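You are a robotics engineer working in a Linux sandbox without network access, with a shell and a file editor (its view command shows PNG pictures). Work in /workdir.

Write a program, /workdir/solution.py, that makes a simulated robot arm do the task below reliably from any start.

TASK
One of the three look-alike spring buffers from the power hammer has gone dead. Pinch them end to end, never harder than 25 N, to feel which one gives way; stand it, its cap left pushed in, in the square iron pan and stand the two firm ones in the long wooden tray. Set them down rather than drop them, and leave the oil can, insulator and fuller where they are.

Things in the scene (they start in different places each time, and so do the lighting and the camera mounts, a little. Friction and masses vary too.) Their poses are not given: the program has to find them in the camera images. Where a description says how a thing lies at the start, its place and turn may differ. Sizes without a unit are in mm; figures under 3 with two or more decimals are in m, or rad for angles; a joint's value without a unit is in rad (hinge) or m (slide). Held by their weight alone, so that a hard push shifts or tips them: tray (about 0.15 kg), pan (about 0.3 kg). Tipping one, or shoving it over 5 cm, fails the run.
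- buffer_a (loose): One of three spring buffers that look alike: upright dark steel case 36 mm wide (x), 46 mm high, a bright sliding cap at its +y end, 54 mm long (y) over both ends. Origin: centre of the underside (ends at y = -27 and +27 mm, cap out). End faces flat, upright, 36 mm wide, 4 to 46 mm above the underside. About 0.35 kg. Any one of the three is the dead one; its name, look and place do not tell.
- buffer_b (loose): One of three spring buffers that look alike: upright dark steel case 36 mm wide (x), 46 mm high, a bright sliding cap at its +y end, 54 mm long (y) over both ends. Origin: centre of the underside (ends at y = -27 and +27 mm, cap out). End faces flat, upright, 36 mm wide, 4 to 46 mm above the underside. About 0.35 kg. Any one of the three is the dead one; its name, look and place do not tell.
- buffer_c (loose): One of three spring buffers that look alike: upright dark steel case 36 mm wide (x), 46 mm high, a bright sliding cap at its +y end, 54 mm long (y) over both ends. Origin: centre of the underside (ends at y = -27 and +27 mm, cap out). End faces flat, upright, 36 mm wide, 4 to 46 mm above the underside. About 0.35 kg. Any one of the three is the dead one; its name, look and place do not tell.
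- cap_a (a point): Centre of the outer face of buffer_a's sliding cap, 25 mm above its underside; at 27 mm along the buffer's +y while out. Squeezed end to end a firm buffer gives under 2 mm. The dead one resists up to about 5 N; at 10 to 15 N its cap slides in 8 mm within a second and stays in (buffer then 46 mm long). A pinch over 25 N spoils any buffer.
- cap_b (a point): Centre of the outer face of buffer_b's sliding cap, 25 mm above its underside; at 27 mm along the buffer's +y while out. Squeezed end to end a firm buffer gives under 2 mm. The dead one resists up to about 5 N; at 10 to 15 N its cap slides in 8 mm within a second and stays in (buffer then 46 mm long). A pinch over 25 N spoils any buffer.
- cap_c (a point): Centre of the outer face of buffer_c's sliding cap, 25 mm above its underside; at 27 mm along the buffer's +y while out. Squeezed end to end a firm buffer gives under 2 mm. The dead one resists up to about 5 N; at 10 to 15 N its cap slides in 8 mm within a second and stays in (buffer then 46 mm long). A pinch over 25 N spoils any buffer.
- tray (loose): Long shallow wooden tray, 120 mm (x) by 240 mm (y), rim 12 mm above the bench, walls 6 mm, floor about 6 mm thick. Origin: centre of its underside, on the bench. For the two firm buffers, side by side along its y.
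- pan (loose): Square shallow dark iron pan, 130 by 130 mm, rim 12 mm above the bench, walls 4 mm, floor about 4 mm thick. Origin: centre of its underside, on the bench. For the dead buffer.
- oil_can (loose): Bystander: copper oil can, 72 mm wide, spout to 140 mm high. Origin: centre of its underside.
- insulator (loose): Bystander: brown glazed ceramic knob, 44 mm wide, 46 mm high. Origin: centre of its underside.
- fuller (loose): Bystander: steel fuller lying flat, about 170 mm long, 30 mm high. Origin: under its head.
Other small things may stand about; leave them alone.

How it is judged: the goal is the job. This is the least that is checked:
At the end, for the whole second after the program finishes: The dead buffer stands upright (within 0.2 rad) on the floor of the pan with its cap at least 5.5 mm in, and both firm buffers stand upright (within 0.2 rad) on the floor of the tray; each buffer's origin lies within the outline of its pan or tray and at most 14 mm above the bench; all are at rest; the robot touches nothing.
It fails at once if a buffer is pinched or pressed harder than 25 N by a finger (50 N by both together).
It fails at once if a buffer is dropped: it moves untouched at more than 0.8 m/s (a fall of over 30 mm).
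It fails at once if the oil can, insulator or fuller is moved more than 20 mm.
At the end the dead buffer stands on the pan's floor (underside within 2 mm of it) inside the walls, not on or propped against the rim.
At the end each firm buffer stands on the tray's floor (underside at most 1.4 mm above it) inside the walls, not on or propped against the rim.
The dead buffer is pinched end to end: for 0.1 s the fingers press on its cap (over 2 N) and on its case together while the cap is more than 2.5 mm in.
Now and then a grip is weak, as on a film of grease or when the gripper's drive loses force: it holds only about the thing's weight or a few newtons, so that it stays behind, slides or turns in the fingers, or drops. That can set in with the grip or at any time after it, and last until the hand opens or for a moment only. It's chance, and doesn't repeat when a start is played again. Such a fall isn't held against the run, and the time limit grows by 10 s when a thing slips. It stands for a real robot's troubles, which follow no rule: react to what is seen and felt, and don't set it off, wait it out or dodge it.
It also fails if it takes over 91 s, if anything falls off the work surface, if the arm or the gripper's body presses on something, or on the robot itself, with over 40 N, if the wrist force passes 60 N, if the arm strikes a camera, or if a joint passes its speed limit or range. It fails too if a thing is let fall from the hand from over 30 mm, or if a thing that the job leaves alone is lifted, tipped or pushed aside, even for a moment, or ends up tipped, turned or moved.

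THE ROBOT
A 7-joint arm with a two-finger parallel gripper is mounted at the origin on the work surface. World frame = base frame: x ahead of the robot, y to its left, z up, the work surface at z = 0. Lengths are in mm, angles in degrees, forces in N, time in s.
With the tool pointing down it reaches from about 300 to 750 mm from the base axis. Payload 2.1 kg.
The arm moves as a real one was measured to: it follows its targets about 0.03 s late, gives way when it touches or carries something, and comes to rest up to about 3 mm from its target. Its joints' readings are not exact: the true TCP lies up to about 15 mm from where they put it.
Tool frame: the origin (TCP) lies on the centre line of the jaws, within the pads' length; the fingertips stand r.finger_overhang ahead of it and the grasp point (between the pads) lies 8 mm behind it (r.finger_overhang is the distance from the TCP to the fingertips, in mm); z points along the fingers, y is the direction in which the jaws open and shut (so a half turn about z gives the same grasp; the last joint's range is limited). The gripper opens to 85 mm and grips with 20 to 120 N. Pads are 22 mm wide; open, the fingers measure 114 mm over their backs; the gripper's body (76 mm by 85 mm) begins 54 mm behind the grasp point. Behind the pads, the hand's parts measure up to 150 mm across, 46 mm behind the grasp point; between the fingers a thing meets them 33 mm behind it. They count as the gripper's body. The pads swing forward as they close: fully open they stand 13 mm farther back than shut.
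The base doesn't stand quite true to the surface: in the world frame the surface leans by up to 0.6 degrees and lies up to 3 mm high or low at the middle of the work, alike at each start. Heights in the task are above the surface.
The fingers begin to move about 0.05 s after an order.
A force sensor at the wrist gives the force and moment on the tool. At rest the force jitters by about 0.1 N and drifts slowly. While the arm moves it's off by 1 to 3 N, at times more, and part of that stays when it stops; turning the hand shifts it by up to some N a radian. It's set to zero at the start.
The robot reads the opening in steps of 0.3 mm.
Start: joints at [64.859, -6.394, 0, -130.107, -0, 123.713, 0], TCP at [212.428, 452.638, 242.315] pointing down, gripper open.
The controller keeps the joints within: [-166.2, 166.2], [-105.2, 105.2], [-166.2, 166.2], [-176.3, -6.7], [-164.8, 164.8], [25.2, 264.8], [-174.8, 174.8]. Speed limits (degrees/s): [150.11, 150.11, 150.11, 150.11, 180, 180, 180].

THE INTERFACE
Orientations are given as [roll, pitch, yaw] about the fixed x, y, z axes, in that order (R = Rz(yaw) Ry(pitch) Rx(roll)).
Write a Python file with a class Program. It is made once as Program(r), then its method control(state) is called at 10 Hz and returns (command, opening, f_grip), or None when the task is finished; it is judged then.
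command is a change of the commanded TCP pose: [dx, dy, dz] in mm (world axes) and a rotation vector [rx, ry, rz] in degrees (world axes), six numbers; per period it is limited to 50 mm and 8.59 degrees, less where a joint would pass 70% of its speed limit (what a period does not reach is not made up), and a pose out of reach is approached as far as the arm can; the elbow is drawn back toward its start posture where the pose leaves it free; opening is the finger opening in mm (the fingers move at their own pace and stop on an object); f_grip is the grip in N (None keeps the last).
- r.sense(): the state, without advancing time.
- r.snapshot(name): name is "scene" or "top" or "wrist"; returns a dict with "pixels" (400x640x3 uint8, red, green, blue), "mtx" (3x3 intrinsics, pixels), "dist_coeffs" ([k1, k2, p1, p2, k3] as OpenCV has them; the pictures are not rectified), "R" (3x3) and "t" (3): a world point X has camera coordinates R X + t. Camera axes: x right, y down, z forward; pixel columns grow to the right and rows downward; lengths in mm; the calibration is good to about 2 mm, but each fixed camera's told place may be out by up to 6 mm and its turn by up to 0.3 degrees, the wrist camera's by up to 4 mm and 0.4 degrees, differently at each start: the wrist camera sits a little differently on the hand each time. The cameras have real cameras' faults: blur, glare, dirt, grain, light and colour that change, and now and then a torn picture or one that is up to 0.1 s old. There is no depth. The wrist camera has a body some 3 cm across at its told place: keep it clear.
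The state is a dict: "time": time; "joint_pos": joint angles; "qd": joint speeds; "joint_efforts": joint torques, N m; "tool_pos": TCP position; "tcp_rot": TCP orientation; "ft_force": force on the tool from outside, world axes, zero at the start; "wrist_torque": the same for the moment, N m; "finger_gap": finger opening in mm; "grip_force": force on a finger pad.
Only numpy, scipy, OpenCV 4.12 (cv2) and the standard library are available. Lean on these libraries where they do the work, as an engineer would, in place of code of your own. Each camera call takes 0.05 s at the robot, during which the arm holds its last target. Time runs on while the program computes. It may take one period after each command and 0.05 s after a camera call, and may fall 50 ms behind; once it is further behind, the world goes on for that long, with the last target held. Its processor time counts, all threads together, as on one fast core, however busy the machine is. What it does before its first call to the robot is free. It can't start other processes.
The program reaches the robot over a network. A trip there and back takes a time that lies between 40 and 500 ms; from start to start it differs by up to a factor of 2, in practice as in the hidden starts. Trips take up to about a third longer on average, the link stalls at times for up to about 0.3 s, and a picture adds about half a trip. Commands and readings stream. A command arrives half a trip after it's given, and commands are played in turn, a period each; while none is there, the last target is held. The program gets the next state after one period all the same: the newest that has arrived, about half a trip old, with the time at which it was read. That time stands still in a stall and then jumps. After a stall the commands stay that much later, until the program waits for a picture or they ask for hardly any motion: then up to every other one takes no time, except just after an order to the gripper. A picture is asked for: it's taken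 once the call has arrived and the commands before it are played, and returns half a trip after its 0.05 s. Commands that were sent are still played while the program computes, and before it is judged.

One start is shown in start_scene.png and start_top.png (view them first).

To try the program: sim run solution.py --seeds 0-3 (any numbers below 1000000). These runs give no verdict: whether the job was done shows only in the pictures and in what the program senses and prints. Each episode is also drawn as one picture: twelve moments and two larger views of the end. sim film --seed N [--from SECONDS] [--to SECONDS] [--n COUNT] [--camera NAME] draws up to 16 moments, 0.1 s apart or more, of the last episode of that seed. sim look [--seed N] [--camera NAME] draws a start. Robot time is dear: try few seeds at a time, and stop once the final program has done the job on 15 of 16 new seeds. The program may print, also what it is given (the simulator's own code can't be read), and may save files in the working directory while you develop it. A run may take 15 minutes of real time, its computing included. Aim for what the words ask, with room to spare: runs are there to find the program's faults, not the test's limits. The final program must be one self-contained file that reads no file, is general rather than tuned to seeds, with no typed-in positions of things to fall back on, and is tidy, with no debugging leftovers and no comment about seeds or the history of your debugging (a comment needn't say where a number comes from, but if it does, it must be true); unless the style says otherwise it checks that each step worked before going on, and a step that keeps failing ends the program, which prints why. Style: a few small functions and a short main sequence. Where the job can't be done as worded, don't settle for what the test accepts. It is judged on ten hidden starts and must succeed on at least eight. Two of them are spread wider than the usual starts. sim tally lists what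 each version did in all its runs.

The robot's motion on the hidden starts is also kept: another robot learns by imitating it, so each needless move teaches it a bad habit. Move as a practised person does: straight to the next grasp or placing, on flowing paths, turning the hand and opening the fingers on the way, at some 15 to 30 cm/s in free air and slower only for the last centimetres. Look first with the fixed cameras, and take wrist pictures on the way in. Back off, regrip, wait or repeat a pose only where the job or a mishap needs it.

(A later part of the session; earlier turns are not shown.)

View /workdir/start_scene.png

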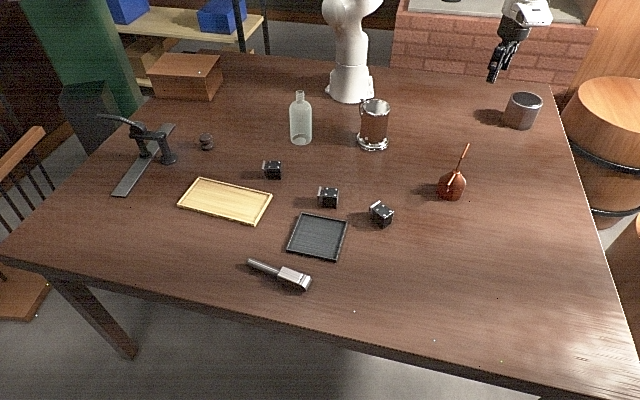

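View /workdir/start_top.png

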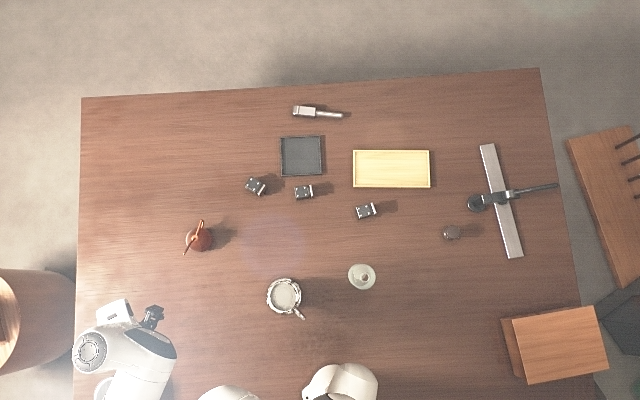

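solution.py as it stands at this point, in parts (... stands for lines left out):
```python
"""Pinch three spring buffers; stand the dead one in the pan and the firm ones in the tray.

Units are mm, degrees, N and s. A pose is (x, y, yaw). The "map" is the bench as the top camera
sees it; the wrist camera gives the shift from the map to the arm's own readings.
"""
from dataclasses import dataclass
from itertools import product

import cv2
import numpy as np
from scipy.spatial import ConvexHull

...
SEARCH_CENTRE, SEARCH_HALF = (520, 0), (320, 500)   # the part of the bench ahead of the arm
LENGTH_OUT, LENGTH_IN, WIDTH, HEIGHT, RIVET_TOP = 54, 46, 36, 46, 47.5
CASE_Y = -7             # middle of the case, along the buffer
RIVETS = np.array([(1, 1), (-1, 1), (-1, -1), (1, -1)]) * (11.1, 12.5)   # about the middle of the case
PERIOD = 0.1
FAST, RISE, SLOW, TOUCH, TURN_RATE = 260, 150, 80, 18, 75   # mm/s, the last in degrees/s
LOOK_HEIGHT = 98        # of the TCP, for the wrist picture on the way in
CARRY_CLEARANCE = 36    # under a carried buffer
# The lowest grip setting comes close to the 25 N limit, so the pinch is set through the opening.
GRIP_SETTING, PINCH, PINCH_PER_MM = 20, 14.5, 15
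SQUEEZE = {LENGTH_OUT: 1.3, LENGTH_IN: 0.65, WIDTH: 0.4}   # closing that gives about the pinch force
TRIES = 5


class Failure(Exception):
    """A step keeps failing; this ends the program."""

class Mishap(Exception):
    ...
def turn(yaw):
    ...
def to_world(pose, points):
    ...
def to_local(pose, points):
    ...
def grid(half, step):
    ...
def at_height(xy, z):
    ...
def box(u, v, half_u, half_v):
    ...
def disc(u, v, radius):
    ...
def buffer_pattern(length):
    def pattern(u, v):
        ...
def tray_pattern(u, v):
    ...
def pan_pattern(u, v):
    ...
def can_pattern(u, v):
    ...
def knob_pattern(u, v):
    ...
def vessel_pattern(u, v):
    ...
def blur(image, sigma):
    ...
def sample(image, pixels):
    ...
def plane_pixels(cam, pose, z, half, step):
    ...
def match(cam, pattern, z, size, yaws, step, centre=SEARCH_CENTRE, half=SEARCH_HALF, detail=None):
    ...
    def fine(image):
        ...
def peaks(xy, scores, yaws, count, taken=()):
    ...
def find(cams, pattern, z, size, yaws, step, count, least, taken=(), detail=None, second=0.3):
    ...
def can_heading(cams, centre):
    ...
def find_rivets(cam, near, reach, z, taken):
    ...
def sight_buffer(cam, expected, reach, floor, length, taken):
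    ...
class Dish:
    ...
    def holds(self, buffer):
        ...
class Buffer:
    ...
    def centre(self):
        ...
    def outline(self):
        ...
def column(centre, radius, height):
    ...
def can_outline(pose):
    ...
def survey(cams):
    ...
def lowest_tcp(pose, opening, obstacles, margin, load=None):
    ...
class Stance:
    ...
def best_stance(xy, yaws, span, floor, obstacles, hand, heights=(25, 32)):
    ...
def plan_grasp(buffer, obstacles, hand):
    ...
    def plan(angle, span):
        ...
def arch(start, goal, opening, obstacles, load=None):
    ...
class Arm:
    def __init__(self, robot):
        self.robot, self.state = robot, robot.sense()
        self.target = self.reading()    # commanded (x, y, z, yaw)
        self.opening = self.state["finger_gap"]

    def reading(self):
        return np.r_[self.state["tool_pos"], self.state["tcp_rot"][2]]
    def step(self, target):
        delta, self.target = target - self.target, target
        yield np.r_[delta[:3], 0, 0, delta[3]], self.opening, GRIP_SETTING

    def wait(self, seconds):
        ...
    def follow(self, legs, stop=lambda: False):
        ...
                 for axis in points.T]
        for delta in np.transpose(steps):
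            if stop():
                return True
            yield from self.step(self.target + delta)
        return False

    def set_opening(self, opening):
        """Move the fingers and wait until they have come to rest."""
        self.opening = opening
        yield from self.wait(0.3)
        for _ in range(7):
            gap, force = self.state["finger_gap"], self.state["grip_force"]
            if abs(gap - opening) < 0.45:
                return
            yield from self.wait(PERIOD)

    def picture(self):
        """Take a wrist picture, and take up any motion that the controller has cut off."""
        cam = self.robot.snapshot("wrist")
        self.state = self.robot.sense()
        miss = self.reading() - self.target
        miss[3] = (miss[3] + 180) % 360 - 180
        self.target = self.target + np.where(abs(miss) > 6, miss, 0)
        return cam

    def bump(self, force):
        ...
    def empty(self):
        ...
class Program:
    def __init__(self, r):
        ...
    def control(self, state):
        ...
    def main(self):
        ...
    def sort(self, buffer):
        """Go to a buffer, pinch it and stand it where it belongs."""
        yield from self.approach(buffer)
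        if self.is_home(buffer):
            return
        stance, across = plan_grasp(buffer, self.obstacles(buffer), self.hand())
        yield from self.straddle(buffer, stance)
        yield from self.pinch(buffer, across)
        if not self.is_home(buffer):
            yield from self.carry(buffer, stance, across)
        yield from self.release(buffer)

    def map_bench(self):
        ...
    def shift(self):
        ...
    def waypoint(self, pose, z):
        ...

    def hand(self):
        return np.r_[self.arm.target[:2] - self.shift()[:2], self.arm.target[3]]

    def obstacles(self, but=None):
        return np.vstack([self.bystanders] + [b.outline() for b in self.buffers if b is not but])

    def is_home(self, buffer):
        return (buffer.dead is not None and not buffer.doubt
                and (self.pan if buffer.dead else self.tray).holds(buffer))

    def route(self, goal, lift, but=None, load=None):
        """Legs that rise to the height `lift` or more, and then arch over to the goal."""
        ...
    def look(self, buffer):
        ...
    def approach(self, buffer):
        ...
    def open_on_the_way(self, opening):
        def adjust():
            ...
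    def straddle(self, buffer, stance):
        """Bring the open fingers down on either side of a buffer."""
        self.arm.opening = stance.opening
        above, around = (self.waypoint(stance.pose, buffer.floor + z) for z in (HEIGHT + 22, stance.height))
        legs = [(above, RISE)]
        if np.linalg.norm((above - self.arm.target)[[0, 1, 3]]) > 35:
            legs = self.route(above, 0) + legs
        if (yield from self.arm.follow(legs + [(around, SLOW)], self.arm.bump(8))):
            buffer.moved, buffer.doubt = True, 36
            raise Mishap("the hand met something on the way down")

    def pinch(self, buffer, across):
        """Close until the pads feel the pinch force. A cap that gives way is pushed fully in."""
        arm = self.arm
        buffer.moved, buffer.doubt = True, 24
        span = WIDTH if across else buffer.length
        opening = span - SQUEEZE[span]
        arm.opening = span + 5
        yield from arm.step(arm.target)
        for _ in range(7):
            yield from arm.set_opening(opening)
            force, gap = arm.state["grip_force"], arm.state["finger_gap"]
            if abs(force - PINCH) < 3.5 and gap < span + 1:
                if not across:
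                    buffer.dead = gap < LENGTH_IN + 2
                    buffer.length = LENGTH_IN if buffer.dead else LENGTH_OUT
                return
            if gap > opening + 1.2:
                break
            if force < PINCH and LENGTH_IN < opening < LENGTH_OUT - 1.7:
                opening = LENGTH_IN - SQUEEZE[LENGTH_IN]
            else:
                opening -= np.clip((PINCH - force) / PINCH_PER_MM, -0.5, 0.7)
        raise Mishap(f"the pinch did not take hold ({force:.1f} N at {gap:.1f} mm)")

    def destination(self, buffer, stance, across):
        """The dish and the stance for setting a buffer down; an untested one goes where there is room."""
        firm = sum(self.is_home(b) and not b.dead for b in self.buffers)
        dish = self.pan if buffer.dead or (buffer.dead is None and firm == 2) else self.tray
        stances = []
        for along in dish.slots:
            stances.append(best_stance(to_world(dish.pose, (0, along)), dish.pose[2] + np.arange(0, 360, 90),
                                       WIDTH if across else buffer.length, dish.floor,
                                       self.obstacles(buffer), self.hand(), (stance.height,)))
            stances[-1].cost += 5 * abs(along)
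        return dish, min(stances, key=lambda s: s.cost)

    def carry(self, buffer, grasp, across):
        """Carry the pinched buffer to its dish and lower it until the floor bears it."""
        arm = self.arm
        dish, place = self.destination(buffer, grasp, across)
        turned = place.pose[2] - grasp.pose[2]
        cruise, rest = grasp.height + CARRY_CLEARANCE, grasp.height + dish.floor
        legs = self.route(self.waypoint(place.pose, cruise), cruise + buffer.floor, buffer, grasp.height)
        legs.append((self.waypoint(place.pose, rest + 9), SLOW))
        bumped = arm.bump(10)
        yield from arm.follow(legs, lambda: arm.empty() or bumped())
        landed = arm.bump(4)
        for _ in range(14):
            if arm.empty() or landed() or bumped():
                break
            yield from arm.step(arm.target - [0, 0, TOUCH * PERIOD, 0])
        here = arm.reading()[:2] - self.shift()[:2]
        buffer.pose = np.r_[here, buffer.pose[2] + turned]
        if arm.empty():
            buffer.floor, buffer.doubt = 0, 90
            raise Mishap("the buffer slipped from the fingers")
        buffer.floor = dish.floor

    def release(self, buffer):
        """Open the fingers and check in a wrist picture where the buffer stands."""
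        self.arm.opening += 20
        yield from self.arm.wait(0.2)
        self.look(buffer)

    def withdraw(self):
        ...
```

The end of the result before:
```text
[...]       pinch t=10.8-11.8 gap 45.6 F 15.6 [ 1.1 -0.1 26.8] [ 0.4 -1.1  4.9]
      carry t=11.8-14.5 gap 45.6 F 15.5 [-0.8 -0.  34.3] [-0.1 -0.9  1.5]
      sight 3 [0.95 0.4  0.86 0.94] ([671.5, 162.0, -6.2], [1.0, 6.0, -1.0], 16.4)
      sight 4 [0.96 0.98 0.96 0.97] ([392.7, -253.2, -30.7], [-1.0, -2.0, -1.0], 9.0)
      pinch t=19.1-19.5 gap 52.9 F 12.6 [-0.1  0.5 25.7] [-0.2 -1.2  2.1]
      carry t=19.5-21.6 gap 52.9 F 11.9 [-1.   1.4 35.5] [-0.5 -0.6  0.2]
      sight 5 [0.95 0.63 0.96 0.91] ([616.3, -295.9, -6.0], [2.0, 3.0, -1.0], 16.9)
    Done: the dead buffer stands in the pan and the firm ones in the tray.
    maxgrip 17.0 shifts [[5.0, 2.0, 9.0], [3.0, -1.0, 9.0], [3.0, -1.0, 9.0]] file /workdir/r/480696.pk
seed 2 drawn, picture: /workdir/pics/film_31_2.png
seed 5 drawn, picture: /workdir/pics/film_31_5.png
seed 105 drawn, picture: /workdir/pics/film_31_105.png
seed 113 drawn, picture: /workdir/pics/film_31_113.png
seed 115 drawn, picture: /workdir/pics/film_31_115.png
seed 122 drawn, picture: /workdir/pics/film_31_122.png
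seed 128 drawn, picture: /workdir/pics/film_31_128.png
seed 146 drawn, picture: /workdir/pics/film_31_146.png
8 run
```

```bash
cd /workdir; cat > lg.py <<'E'
import sys,pickle,numpy as np
np.set_printoptions(suppress=True,linewidth=200)
L,C,S=pickle.load(open(f'r/{sys.argv[1]}.pk','rb'));a,b=map(float,sys.argv[2:4]);pv=L[0][2]
for t,s,p,o in L:
    if a<=s['time']<=b: print(t[:5],round(s['time'],2),p.round(1),'v',round(np.linalg.norm((p-pv)[:3])*10),'z',s['tool_pos'][2].round(1),s['ft_force'].round(1),round(o,1),round(s['finger_gap'],1),round(s['grip_force'],1))
    pv=p
E
python3 lg.py 468978 0 12.5; python3 lg.py 314032 7.4 9.2;python3 lg.py 13809 4.2 5.5
```

View /workdir/pics/film_31_113.png

```text
appro 0.0 [213.3 450.2 241.7  64.6] v 0 z 241.7 [0. 0. 0.] 70 85.4 0.0
appro 1.02 [217.8 443.1 241.7  63.7] v 83 z 241.7 [ 0.   0.  -0.1] 70 85.4 0.0
appro 1.12 [226.8 428.8 241.7  61.9] v 169 z 241.7 [-0.2 -0.   0.1] 70 80.9 0.0
appro 1.23 [239.3 409.2 241.7  59.5] v 232 z 241.2 [-0.9  1.  -0.4] 70 70.3 0.0
appro 1.32 [252.8 387.9 241.7  56.8] v 253 z 240.8 [-1.5  1.9 -0.2] 70 70.0 0.0
appro 1.43 [266.3 366.5 241.7  54.1] v 253 z 241.6 [-0.9  0.6 -0.3] 70 70.0 0.0
appro 1.52 [279.9 345.2 241.7  51.4] v 253 z 242.3 [-0.4 -0.8  0.2] 70 70.0 0.0
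appro 1.62 [293.4 323.9 241.7  48.7] v 253 z 242.2 [-0.6  0.1 -0.2] 70 70.0 0.0
appro 1.73 [306.9 302.6 241.7  46. ] v 253 z 241.8 [-0.7 -0.  -0.5] 70 70.0 0.0
appro 1.82 [320.5 281.2 241.7  43.3] v 253 z 241.7 [-0.   0.8  0.3] 70 70.0 0.0
appro 1.93 [334.  259.9 241.5  40.7] v 252 z 241.8 [ 0.5  0.1 -0.5] 70 70.0 0.0
appro 2.02 [347.2 239.1 239.5  38. ] v 248 z 241.8 [0.  0.  0.4] 70 70.0 0.0
appro 2.12 [359.5 219.7 233.2  35.6] v 238 z 241.5 [-0.7  0.  -0.3] 70 70.0 0.0
appro 2.23 [370.5 202.3 221.2  33.4] v 238 z 240.7 [-1.   0.4  0.5] 70 70.0 0.0
appro 2.33 [380.5 186.6 205.   31.4] v 247 z 237.5 [ 0.2 -0.2  0.5] 70 70.0 0.0
appro 2.42 [390.2 171.4 187.3  29.5] v 252 z 229.0 [-0.4  0.5  1.8] 70 70.0 0.0
appro 2.52 [399.7 156.3 169.4  27.6] v 253 z 213.4 [0.2 0.1 0.6] 70 70.0 0.0
appro 2.62 [409.3 141.2 151.6  25.7] v 253 z 194.2 [0.2 0.3 0.7] 70 70.0 0.0
appro 2.73 [418.9 126.2 133.7  23.8] v 253 z 175.8 [-0.3 -0.4 -0.5] 70 70.0 0.0
appro 2.83 [427.7 112.3 117.3  22.1] v 232 z 158.6 [-0.1 -0.5 -0.2] 70 70.0 0.0
appro 2.92 [434.1 102.2 105.3  20.8] v 169 z 141.1 [-0.1  0.3  0.6] 70 70.0 0.0
appro 3.02 [437.2  97.2  99.4  20.2] v 83 z 123.1 [-0.3  0.1  0.4] 70 70.0 0.0
appro 3.12 [438.  96.  98.  20.] v 20 z 107.9 [ 1.  -1.1 -1. ] 70 70.0 0.0
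strad 3.23 [437.8  96.   97.   20.1] v 10 z 99.2 [ 1.  -1.  -0.5] 70 70.0 0.0
strad 3.54 [437.   96.1  92.9  20.4] v 41 z 97.7 [ 0.2 -0.4 -0.2] 70 70.0 0.0
strad 3.64 [435.7  96.2  85.3  21. ] v 78 z 97.7 [ 0.4 -0.4 -0.1] 70 70.0 0.0
strad 3.73 [434.4  96.3  76.   21.5] v 94 z 96.8 [ 0.6 -0.1  0.8] 70 70.0 0.0
strad 3.84 [433.8  96.4  67.5  21.8] v 85 z 91.1 [ 0.3 -0.4  1.1] 70 70.0 0.0
strad 3.93 [433.6  96.4  60.3  21.9] v 72 z 81.9 [-0.3 -0.2  0. ] 70 70.0 0.0
strad 4.04 [433.6  96.4  53.4  21.9] v 69 z 70.4 [ 0.4  0.4 -0.2] 70 70.0 0.0
strad 4.14 [433.6  96.4  47.1  21.9] v 63 z 62.8 [-0.4 -0.6 -0.1] 70 70.0 0.0
strad 4.24 [433.6  96.4  42.5  21.9] v 46 z 56.9 [ 0.3 -0.5  0.9] 70 70.0 0.0
strad 4.34 [433.6  96.4  40.2  21.9] v 23 z 50.5 [ 0.5 -0.7  0. ] 70 70.0 0.0
strad 4.44 [433.6  96.4  39.7  21.9] v 6 z 44.3 [ 0.  -0.6 -0.3] 70 70.0 0.0
pinch 4.54 [433.6  96.4  39.7  21.9] v 0 z 40.6 [-0.1 -0.6 -0.4] 59 70.0 0.0
pinch 4.64 [433.6  96.4  39.7  21.9] v 0 z 40.0 [ 0.2 -0.5  0.3] 52.7 70.0 0.0
pinch 4.74 [433.6  96.4  39.7  21.9] v 0 z 40.1 [ 0.4 -0.2  0.1] 52.7 65.2 0.0
pinch 4.84 [433.6  96.4  39.7  21.9] v 0 z 40.1 [ 0.6 -2.2  1.8] 52.7 54.3 1.2
pinch 4.94 [433.6  96.4  39.7  21.9] v 0 z 40.4 [-0.1 -1.4  1.8] 52.0 52.9 4.4
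pinch 5.04 [433.6  96.4  39.7  21.9] v 0 z 40.4 [-0.8 -0.5  3.3] 52.0 52.9 5.0
pinch 5.14 [433.6  96.4  39.7  21.9] v 0 z 40.6 [ 0.3 -0.2 -0.2] 52.0 52.1 5.8
pinch 5.24 [433.6  96.4  39.7  21.9] v 0 z 40.5 [-0.4  0.   3.2] 45.4 52.1 5.4
pinch 5.34 [433.6  96.4  39.7  21.9] v 0 z 40.5 [-0.8  0.   3.9] 45.4 52.1 5.4
pinch 5.44 [433.6  96.4  39.7  21.9] v 0 z 41.4 [-0.   1.1  3.3] 45.4 47.9 20.4
carry 5.54 [433.6  96.4  40.8  21.9] v 11 z 41.7 [-1.   1.3  6.5] 45.4 45.6 12.9
carry 5.64 [433.6  96.4  45.5  21.9] v 47 z 41.7 [-1.1  1.   6.8] 45.4 45.6 12.8
carry 5.74 [433.9  96.6  54.7  21.8] v 92 z 41.7 [-0.8  1.   4.3] 45.4 45.6 12.2
carry 5.83 [436.8  98.1  65.8  21.3] v 115 z 42.0 [ 0.3  0.  -3.3] 45.4 45.6 10.9
carry 5.94 [445.4 102.6  74.1  20. ] v 128 z 46.1 [ 0.2 -1.  -4.3] 45.4 45.6 10.9
carry 6.04 [461.  110.8  77.8  17.5] v 180 z 58.5 [ 0.1 -0.3 -3.7] 45.4 45.6 10.9
carry 6.14 [481.3 121.4  78.4  14.2] v 229 z 72.1 [-0.6 -1.6 -1.4] 45.4 45.6 11.0
carry 6.24 [502.9 132.8  78.   10.7] v 245 z 79.5 [-1.1 -1.5 -1.4] 45.4 45.6 11.0
carry 6.34 [524.6 144.2  77.6   7.2] v 245 z 80.0 [-0.9 -1.  -2.7] 45.4 45.6 11.0
carry 6.43 [546.2 155.6  77.2   3.7] v 245 z 77.4 [ 0.5 -0.5 -3.1] 45.4 45.6 11.0
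carry 6.54 [567.9 166.9  76.8   0.3] v 245 z 75.6 [ 0.3  0.4 -4.2] 45.4 45.6 11.0
carry 6.64 [589.4 178.2  76.4  -3.2] v 244 z 76.2 [ 0.1 -0.9 -3. ] 45.4 45.6 11.0
carry 6.74 [609.  188.5  75.4  -6.4] v 222 z 76.5 [ 0.3 -0.5 -3.3] 45.4 45.6 11.0
carry 6.84 [623.1 196.   72.5  -8.6] v 162 z 75.6 [ 0.3 -0.3 -2.8] 45.4 45.6 11.0
carry 6.94 [630.  199.5  67.2  -9.7] v 94 z 74.2 [-0.4  0.2 -2.7] 45.4 45.6 11.0
carry 7.04 [631.6 200.4  60.8 -10. ] v 66 z 72.2 [ 0.5 -0.8 -2.3] 45.4 45.6 11.0
carry 7.14 [631.6 200.4  55.8 -10. ] v 50 z 67.9 [ 1.6 -0.7 -2.5] 45.4 45.6 11.0
carry 7.24 [631.6 200.4  53.3 -10. ] v 25 z 61.2 [ 1.  -0.9 -3.2] 45.4 45.6 11.0
carry 7.34 [631.6 200.4  52.7 -10. ] v 6 z 55.1 [ 0.3 -1.2 -3.5] 45.4 45.6 11.0
carry 7.44 [631.6 200.4  50.9 -10. ] v 18 z 51.8 [-0.  -1.2 -3.4] 45.4 45.6 11.0
carry 7.54 [631.6 200.4  49.1 -10. ] v 18 z 50.9 [ 0.3 -0.9 -2.8] 45.4 45.6 11.0
carry 7.64 [631.6 200.4  47.3 -10. ] v 18 z 50.7 [ 0.6 -0.8 -2.5] 45.4 45.6 11.0
carry 7.73 [631.6 200.4  45.5 -10. ] v 18 z 49.4 [-0.3 -0.9 -1.5] 45.4 45.6 11.1
relea 7.84 [631.6 200.4  45.5 -10. ] v 0 z 49.1 [-0.4 -0.9  2.2] 65.3 45.6 11.0
relea 7.94 [631.6 200.4  45.5 -10. ] v 0 z 48.9 [-1.7 -1.4  6. ] 65.3 45.6 11.4
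appro 8.04 [631.6 200.4  46.7 -10. ] v 12 z 48.4 [ 0.2 -0.6  1. ] 65.3 50.1 0.0
appro 8.36 [631.6 200.4  51.5 -10. ] v 48 z 45.2 [ 0.3 -0.8  0.2] 65.3 65.2 0.0
appro 8.46 [631.5 200.3  61.2 -10. ] v 97 z 45.3 [ 0.3 -0.9 -0. ] 65.3 65.2 0.0
appro 8.56 [629.8 198.7  73.5  -9.8] v 125 z 47.3 [ 0.  -0.6 -0.2] 65.3 65.2 0.0
appro 8.66 [623.5 192.7  83.8  -9.2] v 135 z 54.7 [ 0.3 -0.9 -0.6] 65.3 65.2 0.0
appro 8.75 [611.  180.9  89.9  -8. ] v 183 z 66.7 [ 0.7 -0.7 -0.6] 70 65.2 0.0
appro 8.86 [594.1 164.8  93.1  -6.3] v 235 z 81.6 [ 0.8 -0.6  0.5] 70 65.2 0.0
appro 8.96 [575.9 147.4  95.2  -4.5] v 253 z 89.7 [1.7 0.5 0.7] 70 69.4 0.0
appro 9.06 [557.6 130.1  97.4  -2.7] v 253 z 92.7 [ 1.  -1.  -0.2] 70 70.0 0.0
appro 9.16 [539.3 112.7  99.6  -0.9] v 253 z 94.1 [ 0.4 -1.  -1.1] 70 70.0 0.0
appro 9.26 [521.   95.3 101.8   0.9] v 253 z 96.3 [ 0.6 -1.6 -0.3] 70 70.0 0.0
appro 9.36 [502.8  77.9 104.    2.8] v 253 z 98.9 [-0.3  0.5  0.6] 70 70.0 0.0
appro 9.46 [484.5  60.6 106.2   4.6] v 253 z 100.9 [ 0.7 -0.1  0.5] 70 70.0 0.0
appro 9.56 [466.2  43.2 108.3   6.4] v 253 z 102.9 [-0.2 -0.7 -0.5] 70 70.0 0.0
appro 9.66 [449.4  27.2 110.    8. ] v 233 z 105.1 [ 0.6  0.  -0.7] 70 70.0 0.0
appro 9.76 [437.1  15.5 111.1   9.3] v 169 z 107.4 [ 1.2 -0.3  0.1] 70 70.0 0.0
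appro 9.85 [431.1   9.8 111.6   9.9] v 83 z 109.2 [-0.1 -0.9  0.4] 70 70.0 0.0
appro 9.96 [429.6   8.4 111.7  10. ] v 20 z 111.0 [-0.3 -0.9  0. ] 70 70.0 0.0
strad 10.06 [429.6   8.3 110.5  10. ] v 12 z 112.0 [-0.4 -0.8  0.3] 70 70.0 0.0
strad 10.38 [429.8   8.1 105.7   9.8] v 49 z 112.0 [ 0.2 -0.5 -0.2] 70 70.0 0.0
strad 10.47 [430.2   7.6  96.1   9.6] v 96 z 112.0 [ 0.2 -0.5  0.1] 70 70.0 0.0
strad 10.57 [430.6   7.   84.    9.3] v 122 z 110.1 [ 0.3 -0.1  1. ] 70 70.0 0.0
strad 10.68 [430.9   6.6  72.7   9.1] v 113 z 102.8 [-0.1 -0.8  1.3] 70 70.0 0.0
strad 10.78 [431.    6.5  63.4   9. ] v 93 z 90.1 [ 0.2 -0.5  0.4] 70 70.0 0.0
strad 10.88 [431.    6.4  55.3   9. ] v 81 z 76.5 [ 0.3 -0.6 -0.7] 70 70.0 0.0
strad 10.97 [431.    6.4  47.4   9. ] v 78 z 66.0 [-0.1 -0.9 -1.2] 70 70.0 0.0
strad 11.07 [431.    6.4  40.2   9. ] v 72 z 58.5 [ 0.2  0.1 -0.1] 70 70.0 0.0
strad 11.18 [431.    6.4  34.9   9. ] v 53 z 51.4 [-0.1 -0.6 -0.3] 70 70.0 0.0
strad 11.28 [431.    6.4  32.4   9. ] v 26 z 43.6 [ 0.  -0.4 -0. ] 70 70.0 0.0
strad 11.38 [431.    6.4  31.7   9. ] v 6 z 36.6 [ 0.2 -0.6 -0.1] 70 70.0 0.0
pinch 11.47 [431.    6.4  31.7   9. ] v 0 z 32.7 [ 0.3 -0.6 -0.5] 59 70.0 0.0
pinch 11.57 [431.    6.4  31.7   9. ] v 0 z 32.0 [ 0.1 -0.3  0.4] 52.7 70.0 0.0
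pinch 11.68 [431.    6.4  31.7   9. ] v 0 z 32.2 [ 0.3 -0.5  0.2] 52.7 65.2 0.0
pinch 11.78 [431.    6.4  31.7   9. ] v 0 z 32.2 [ 0.1 -0.8  0.1] 52.7 54.3 0.0
pinch 11.88 [431.    6.4  31.7   9. ] v 0 z 32.5 [ 0.1 -0.2  1.8] 52.4 52.9 10.4
pinch 11.97 [431.    6.4  31.7   9. ] v 0 z 32.5 [ 0.  -0.5  2.4] 52.4 52.9 10.7
pinch 12.07 [431.    6.4  31.7   9. ] v 0 z 32.6 [-1.  -0.7  3.4] 52.4 52.6 16.1
carry 12.18 [431.    6.4  32.9   9. ] v 12 z 32.6 [-1.2 -1.   3.8] 52.4 52.6 16.2
carry 12.28 [431.    6.4  37.7   9. ] v 48 z 32.5 [-1.2 -1.   4.3] 52.4 52.6 16.3
carry 12.38 [431.    6.4  47.4   9. ] v 97 z 32.6 [-0.6 -1.1  1.6] 52.4 52.6 15.8
carry 12.47 [431.    6.4  60.7   9. ] v 133 z 33.1 [-0.1 -0.9 -4.2] 52.4 52.6 15.3
carry 7.47 [ 640.  -142.6   70.4   13.5] v 258 z 71.3 [ 0.   0.3 -3.6] 45.4 45.6 13.3
carry 7.57 [ 645.8 -167.7   69.2   13.9] v 258 z 70.1 [ 0.2  0.9 -2.8] 45.4 45.6 13.3
carry 7.67 [ 651.5 -192.8   68.    14.2] v 258 z 69.0 [ 0.1  1.1 -3.6] 45.4 45.6 13.3
carry 7.77 [ 656.8 -216.2   66.4   14.6] v 240 z 67.8 [ 0.2  1.1 -3.4] 45.4 45.6 13.3
carry 7.87 [ 660.7 -233.6   63.1   14.8] v 182 z 66.5 [-0.2  1.3 -2.9] 45.4 45.6 13.3
carry 7.97 [ 662.8 -242.8   57.6   15. ] v 109 z 64.9 [ 1.5 -0.5 -3.1] 45.4 45.6 13.4
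carry 8.07 [ 663.4 -245.5   51.1   15. ] v 71 z 61.8 [ 0.8 -1.1 -2.5] 45.4 45.6 13.4
carry 8.17 [ 663.5 -245.7   45.8   15. ] v 53 z 56.3 [ 0.5 -1.4 -2.9] 45.4 45.6 13.4
carry 8.27 [ 663.5 -245.7   43.2   15. ] v 26 z 49.1 [ 0.2  0.1 -3.4] 45.4 45.6 13.3
carry 8.37 [ 663.5 -245.7   42.5   15. ] v 6 z 43.3 [ 0.5  1.  -3.5] 45.4 45.6 13.3
carry 8.47 [ 663.5 -245.7   40.7   15. ] v 18 z 40.7 [ 0.5  0.9 -3.6] 45.4 45.6 13.3
carry 8.57 [ 663.5 -245.7   38.9   15. ] v 18 z 40.4 [ 0.2  0.3 -3.2] 45.4 45.6 13.3
carry 8.67 [ 663.5 -245.7   37.1   15. ] v 18 z 40.1 [ 0.2  0.  -2.9] 45.4 45.6 13.3
relea 8.77 [ 663.5 -245.7   37.1   15. ] v 0 z 38.1 [-2.2  2.1 11. ] 65.3 45.6 15.0
relea 8.87 [ 663.5 -245.7   37.1   15. ] v 0 z 38.1 [0.4 0.7 0.1] 65.3 45.6 13.3
appro 8.97 [ 663.5 -245.7   38.3   15. ] v 12 z 37.8 [0.2 0.5 0.1] 65.3 55.2 0.0
pinch 4.26 [390.7 240.6  31.6  64.2] v 0 z 32.7 [0.4 0.3 0. ] 59 73.9 0.0
pinch 4.36 [390.7 240.6  31.6  64.2] v 0 z 31.8 [ 0.3 -0.3  0.8] 52.7 73.9 0.0
pinch 4.47 [390.7 240.6  31.6  64.2] v 0 z 31.9 [ 0.7 -0.2  0.5] 52.7 69.4 0.0
pinch 4.57 [390.7 240.6  31.6  64.2] v 0 z 32.1 [ 0.9 -0.   1.3] 52.7 54.9 0.1
pinch 4.67 [390.7 240.6  31.6  64.2] v 0 z 32.4 [ 0.8 -0.8  2.3] 52.0 52.9 4.6
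pinch 4.76 [390.7 240.6  31.6  64.2] v 0 z 32.4 [-0.3 -0.2  3.8] 52.0 52.9 4.9
pinch 4.87 [390.7 240.6  31.6  64.2] v 0 z 32.6 [0.3 0.1 0.4] 52.0 52.1 5.7
pinch 4.97 [390.7 240.6  31.6  64.2] v 0 z 32.5 [-0.3  0.1  3.5] 45.4 52.1 5.4
pinch 5.07 [390.7 240.6  31.6  64.2] v 0 z 32.5 [-0.5 -0.   4.2] 45.4 52.1 5.4
pinch 5.17 [390.7 240.6  31.6  64.2] v 0 z 33.4 [-0.7  0.4  4.5] 45.4 48.2 20.0
carry 5.27 [390.7 240.6  32.8  64.2] v 12 z 33.7 [-1.   1.   6.6] 45.4 45.6 16.1
carry 5.36 [390.7 240.6  37.7  64.2] v 49 z 33.7 [-0.9  0.5  7. ] 45.4 45.6 16.2
carry 5.47 [391.9 240.6  46.9  64.2] v 93 z 33.8 [-0.8  0.6  4.6] 45.4 45.6 15.5
```

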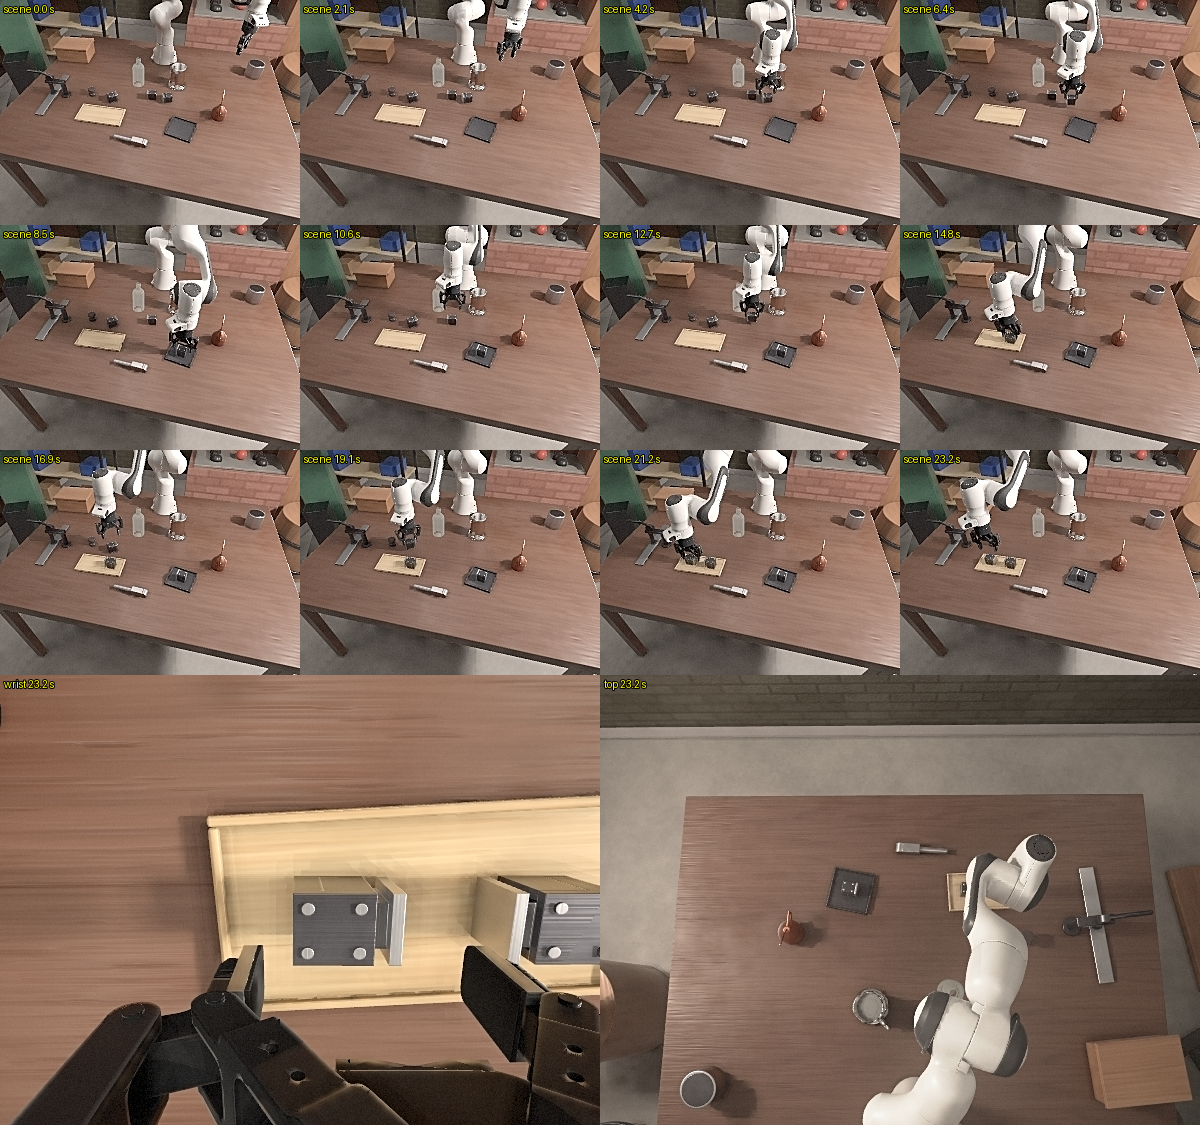

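```bash
cd /workdir; python3 - <<'E'
s=open('solution.py').read()
def rep(a,b):
    global s
    assert a in s,a
    s=s.replace(a,b)
def sub(a,b,new):
    global s
    i=s.index(a);j=s.index(b,i);s=s[:i]+new+s[j:]
rep("SQUEEZE = {LENGTH_OUT: 1.3, LENGTH_IN: 0.65, WIDTH: 0.4}","SQUEEZE = {LENGTH_OUT: 1.42, LENGTH_IN: 0.68, WIDTH: 0.45}")
rep("from dataclasses import","from collections import deque\nfrom dataclasses import")
rep('''        self.opening = self.state["finger_gap"]

''','''        self.opening = self.state["finger_gap"]
        self.lifts = deque([0.0], 12)   # recent upward forces on the hand

''')
rep('''        delta, self.target = target - self.target, target
''','''        delta, self.target = target - self.target, target
        self.lifts.append(self.state["ft_force"][2])
''')
sub("    def set_opening","    def picture",'''    def squeeze(self, opening):
        """Ease the fingers to an opening and let them settle; returns the pad force and the gap."""
        for self.opening in np.linspace(self.opening, opening, int(abs(opening - self.opening) / 1.3) + 2)[1:]:
            yield from self.step(self.target)
        yield from self.wait(0.3)
        for _ in range(5):
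            if abs(self.state["finger_gap"] - opening) > 0.6:
                yield from self.wait(PERIOD)
        return self.state["grip_force"], self.state["finger_gap"]

''')
sub("    def bump","    def empty",'''    def pushed_up(self, force):
        """Whether something has just begun to push the hand upward by this much."""
        return self.state["ft_force"][2] > np.median(self.lifts) + force

''')
rep("self.arm.bump(8))","lambda: self.arm.pushed_up(8))")
sub("    def pinch(","    def destination",'''    def pinch(self, buffer, across):
        """Close until the pads feel the pinch force. A cap that gives way is pushed fully in."""
        arm, span = self.arm, WIDTH if across else buffer.length
        buffer.moved, buffer.doubt = True, 24
        arm.opening = span + 2
        yield from arm.wait(0.2)
        opening = span - SQUEEZE[span]
        for _ in range(6):
            force, gap = yield from arm.squeeze(opening)
            if abs(force - PINCH) < 3.5 and gap < span + 1:
                if not across:
                    buffer.dead = gap < LENGTH_IN + 2
                    buffer.length = LENGTH_IN if buffer.dead else LENGTH_OUT
                return
            if force < PINCH and gap > opening + 0.9:   # the fingers are stuck or have no force
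                break
            gives_way = force < 8 or (force < PINCH and gap < LENGTH_OUT - 2)
            if gives_way and opening > LENGTH_IN:
                opening = LENGTH_IN - SQUEEZE[LENGTH_IN]
            else:
                opening = min(opening, gap) if force < PINCH else max(opening, gap - 0.4)
                opening -= np.clip((PINCH - force) / PINCH_PER_MM, -0.5, 0.5)
        raise Mishap(f"the pinch did not take hold ({force:.1f} N at {gap:.1f} mm)")

''')
sub("        legs.append((self.waypoint(place.pose, rest + 9)","    def release",'''        over, near, lowest = legs[-1][0], self.waypoint(place.pose, rest + 10), self.waypoint(place.pose, rest - 10)

        def borne():
            return np.linalg.norm((arm.target - over)[:2]) < 3 and arm.pushed_up(3.3)

        yield from arm.follow(legs + [(near, SLOW), (lowest, TOUCH)], lambda: arm.empty() or borne())
        while not arm.empty() and arm.target[2] > lowest[2] + 1:
            yield from arm.wait(PERIOD)
            if borne():     # confirmed at rest
                break
            yield from arm.step(arm.target - [0, 0, 2, 0])
        turned = arm.target[3] - grasp.pose[2]
        buffer.pose = np.r_[arm.reading()[:2] - self.shift()[:2], buffer.pose[2] + turned]
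        if arm.empty():
            buffer.floor, buffer.doubt = 0, 90
            raise Mishap("the buffer slipped from the fingers")
        buffer.floor = dish.floor

''')
rep("        turned = place.pose[2] - grasp.pose[2]\n","")
rep('''        if not self.is_home(buffer):
            yield from self.carry''','''        if not self.in_its_dish(buffer):
            yield from self.carry''')
sub("    def is_home","    def route",'''    def in_its_dish(self, buffer):
        return buffer.dead is not None and (self.pan if buffer.dead else self.tray).holds(buffer)

    def is_home(self, buffer):
        return not buffer.doubt and self.in_its_dish(buffer)

''')
open('solution.py','w').write(s)
E
cat > inj.py <<'E'

# ---- fault injection (development only): let go once per buffer, some time into the carry
_c=Program.control
def control(s,st):
    o=_c(s,st)
    if not hasattr(s,'k'): s.k=0;s.n=0;s.plan=[7,99,11,99,3,99,99,99,99] if int(abs(s.C[0][1]['t'][0]))%2 else [9,99,14,99,5,99,99,99,99]
    if s.tag=='carry':
        s.k+=1
        if o and s.k>=s.plan[min(s.n,8)]:
            if s.k==s.plan[s.n]: print('  INJECT',round(st['time'],1),s.arm.target.round())
            o=(o[0],o[1]+1.9 if o[1]>50 else o[1]+1.2,o[2])
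    elif s.k: s.k=0;s.n+=1
    return o
Program.control=control
E
cat solution.py dbg.py inj.py > devi.py; sim run devi.py --seeds 6-9
```

```text
seed 6: ran (23.15 s, 0.54 s of it while the program computed)
  peaks (forces smoothed over 0.04 s; joint_speed as a share of its limit): {'wrist_N': 6.55, 'joint_speed': 0.4}
  printed:
      sight 0 [0.93 0.94 0.96 0.95] ([547.5, 186.5, -16.0], [5.0, 4.0, 4.0], 13.2)
      pinch t=4.5-6.2 gap 45.6 F 13.9 [ 0.7 -0.5 26.4] [ 0.3 -2.8  4.3]
      INJECT 7.0 [660. 165.  73.  -7.]
    Mishap: the buffer slipped from the fingers
      sight 1 [0.94 0.97 0.94 0.97] ([672.1, 158.5, -8.2], [18.0, -7.0, -2.0], 19.2)
      sight 2 [0.93 0.97 0.96 0.98] ([573.3, 72.9, 9.6], [-0.0, -2.0, -0.0], 13.1)
      pinch t=10.8-11.7 gap 52.9 F 12.3 [ 0.  -0.2 25.7] [ 0.4 -1.4  1.5]
      carry t=11.7-13.7 gap 52.9 F 12.8 [-1.1  0.4 33. ] [-1.4 -1.4  5.6]
      sight 3 [0.88 0.95 0.96 0.94] ([644.1, -62.5, 0.4], [-0.0, 1.0, 0.0], 19.9)
      sight 4 [0.96 0.98 0.93 0.96] ([499.7, -104.8, 173.7], [0.0, -2.0, 4.0], 11.7)
      pinch t=16.8-17.6 gap 52.9 F 12.3 [ 0.1  0.6 24.9] [ 0.1 -1.3  2.1]
      INJECT 18.9 [ 645. -169.   54.    0.]
    Mishap: the buffer slipped from the fingers
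      sight 5 [0.96 0.96 0.97 0.97] ([645.2, -168.2, -179.2], [1.0, 0.0, 1.0], 19.0)
    Done: the dead buffer stands in the pan and the firm ones in the tray.
    maxgrip 14.1 shifts [[5.0, 4.0, 13.0], [5.0, 3.0, 13.0], [6.0, 1.0, 12.0]] file /workdir/r/229244.pk
seed 7: ran (13.77 s, 0.53 s of it while the program computed)
  peaks (forces smoothed over 0.04 s; joint_speed as a share of its limit): {'wrist_N': 15.17, 'joint_speed': 0.46}
  printed:
      sight 0 [0.95 0.92 0.93 0.97] ([555.1, 136.8, -173.3], [7.0, 3.0, -3.0], 10.5)
      pinch t=4.5-6.2 gap 45.6 F 14.0 [ 0.5  1.7 26.3] [-0.2  0.7  3.8]
      INJECT 6.8 [614. 114.  72.   3.]
    Mishap: the buffer slipped from the fingers
      sight 1 [0.73 0.67 0.53 0.75] ([676.0, 59.1, -137.9], [60.0, -53.0, 40.0], 6.3)
    Mishap: the hand met something on the way down
      sight 2 [0.72 0.66 0.51 0.48] None
      sight 3 [0.54 0.54 0.74 0.6 ] None
      sight 4 [0.73 0.53 0.53 0.73] None
    Stopped: a buffer is not to be seen standing where it should be
    maxgrip 14.2 shifts [[7.0, 3.0, 11.0]] file /workdir/r/98671.pk
seed 8: ran (37.77 s, 0.53 s of it while the program computed)
  peaks (forces smoothed over 0.04 s; joint_speed as a share of its limit): {'wrist_N': 7.92, 'joint_speed': 0.42}
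  printed:
      sight 0 [0.97 0.93 0.97 0.95] ([400.2, 147.6, -19.2], [8.0, 6.0, 1.0], 8.3)
      pinch t=4.2-5.9 gap 45.6 F 14.9 [ 1.2 -0.1 27. ] [-0.9  1.   7. ]
      INJECT 6.5 [442.  95.  69. -17.]
    Mishap: the buffer slipped from the fingers
      sight 1 [0.97 0.58 0.98 0.97] None
      sight 2 [0.96 0.94 0.97 0.97] ([465.6, 54.2, -37.0], [27.0, -42.0, -21.0], 9.6)
      tight Stance(pose=array([455.03091632,  45.40144769, -37.01530596]), height=25, opening=66, cost=np.float64(85.8090594681116))
      pinch t=10.2-10.9 gap 45.6 F 15.1 [ 0.3  0.5 27.2] [-0.2  2.5  2.6]
      carry t=10.9-13.4 gap 45.6 F 13.0 [-0.6  1.  35.7] [-1.3  2.7  3.7]
      sight 3 [0.95 0.94 0.97 0.94] ([680.4, -206.6, -5.2], [-3.0, 3.0, -0.0], 17.6)
      sight 4 [0.97 0.98 0.96 0.96] ([541.9, -199.6, 58.2], [2.0, -1.0, -2.0], 9.8)
      pinch t=16.8-17.6 gap 52.9 F 17.1 [ 0.4  0.3 26.5] [-0.9  0.7  2.6]
      INJECT 18.6 [533. -34.  96.  72.]
    Mishap: the buffer slipped from the fingers
      sight 5 [0.95 0.97 0.97 0.81] ([488.7, 15.9, 91.7], [-45.0, 50.0, 18.0], 6.9)
      pinch t=21.4-22.2 gap 52.9 F 17.4 [ 0.4  0.3 23.4] [-0.2 -0.4  2.3]
      carry t=22.2-24.3 gap 52.9 F 18.2 [-0.1 -0.  29.9] [-1.3 -0.5  6.3]
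      sight 6 [0.63 0.91 0.93 0.79] ([525.6, 126.0, 85.4], [1.0, 1.0, 0.0], 15.6)
      sight 7 [0.93 0.96 0.95 0.97] ([470.2, -75.5, 34.3], [1.0, -3.0, 4.0], 9.1)
      pinch t=27.6-28.4 gap 52.9 F 15.6 [ 0.4  0.4 25.9] [-1.7  0.8  3.6]
      INJECT 28.6 [470. -74.  50.  34.]
    Mishap: the buffer slipped from the fingers
      sight 8 [0.95 0.97 0.98 0.96] ([471.0, -75.2, 34.3], [-1.0, -1.0, 1.0], 8.7)
      pinch t=31.7-32.5 gap 52.9 F 15.2 [ 0.2  0.4 25.3] [-1.   0.8  1.3]
      carry t=32.5-35.1 gap 52.9 F 15.8 [-0.9 -0.5 32.4] [-1.8  1.5  2.8]
      sight 9 [0.93 0.91 0.91 0.93] ([531.5, 225.7, -5.4], [-2.0, -2.0, -0.0], 15.8)
    Done: the dead buffer stands in the pan and the firm ones in the tray.
    maxgrip 18.2 shifts [[8.0, 6.0, 8.0], [10.0, 4.0, 10.0], [10.0, 2.0, 9.0]] file /workdir/r/313355.pk
seed 9: ran (38.33 s, 0.53 s of it while the program computed)
  peaks (forces smoothed over 0.04 s; joint_speed as a share of its limit): {'wrist_N': 6.43, 'joint_speed': 0.42}
  printed:
      sight 0 [0.95 0.96 0.95 0.97] ([478.1, 94.8, 77.6], [0.0, -1.0, -2.0], 8.2)
      pinch t=4.6-5.4 gap 52.9 F 16.3 [ 1.1  0.1 25.5] [ 0.1 -0.3  1.5]
      INJECT 6.0 [526. 116.  95.  82.]
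    Mishap: the buffer slipped from the fingers
      sight 1 [0.95 0.96 0.96 0.96] ([527.9, 123.9, 99.8], [10.0, 11.0, 16.0], 8.8)
      pinch t=8.9-9.7 gap 52.9 F 16.4 [ 0.6  0.3 26.4] [-0.3 -0.1  1.2]
      carry t=9.7-11.8 gap 52.9 F 16.9 [-0.1 -0.2 34.7] [-1.5 -0.3  3.4]
      sight 2 [0.87 0.94 0.96 0.92] ([670.5, 180.3, 95.8], [-2.0, 2.0, 1.0], 16.1)
      sight 3 [0.93 0.97 0.98 0.97] ([494.4, 180.9, 16.0], [0.0, 2.0, -4.0], 9.3)
      pinch t=15.4-17.1 gap 45.6 F 14.2 [ 1.3 -0.4 27.5] [-0.6 -2.4  5.4]
      INJECT 18.1 [584.  42.  70.   1.]
    Mishap: the buffer slipped from the fingers
      sight 4 [0.97 0.95 0.98 0.95] ([589.2, 36.4, -1.8], [9.0, -9.0, -0.0], 10.0)
      tight Stance(pose=array([588.87327197,  32.58034677,  -1.77886846]), height=25, opening=66, cost=np.float64(15.228596693190305))
      pinch t=21.1-21.9 gap 45.6 F 14.2 [-0.1  0.1 26.6] [-1.4 -1.2  0.9]
      carry t=21.9-23.9 gap 45.6 F 15.2 [-0.9  0.5 32.3] [-2.6 -1.2  4.6]
      sight 5 [0.96 0.93 0.97 0.94] ([675.0, -94.4, -14.7], [-0.0, 5.0, 0.0], 18.5)
      sight 6 [0.97 0.98 0.96 0.95] ([543.8, -248.6, 93.1], [4.0, -4.0, 3.0], 12.1)
      pinch t=27.4-28.2 gap 52.9 F 15.8 [ 0.1  1.  27.5] [-2.5  0.2  1.7]
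      INJECT 28.4 [ 544. -247.   52.  -87.]
    Mishap: the buffer slipped from the fingers
      sight 7 [0.98 0.97 0.98 0.98] ([547.9, -248.7, 92.3], [2.0, -4.0, -1.0], 12.1)
      pinch t=31.5-32.3 gap 52.9 F 15.7 [-0.3  0.8 27.6] [-2.5 -0.2  0.9]
      carry t=32.3-35.6 gap 52.9 F 15.9 [-0.9  0.2 34.9] [-2.5 -0.7 -0.6]
      sight 8 [0.93 0.92 0.92 0.95] ([665.2, 281.4, 95.0], [1.0, -1.0, -0.0], 18.1)
    Done: the dead buffer stands in the pan and the firm ones in the tray.
    maxgrip 17.0 shifts [[0.0, -1.0, 8.0], [0.0, 1.0, 9.0], [4.0, -5.0, 12.0]] file /workdir/r/137872.pk
seed 6 drawn, picture: /workdir/pics/film_35_6.png
seed 7 drawn, picture: /workdir/pics/film_35_7.png
seed 8 drawn, picture: /workdir/pics/film_35_8.png
seed 9 drawn, picture: /workdir/pics/film_35_9.png
4 run
```

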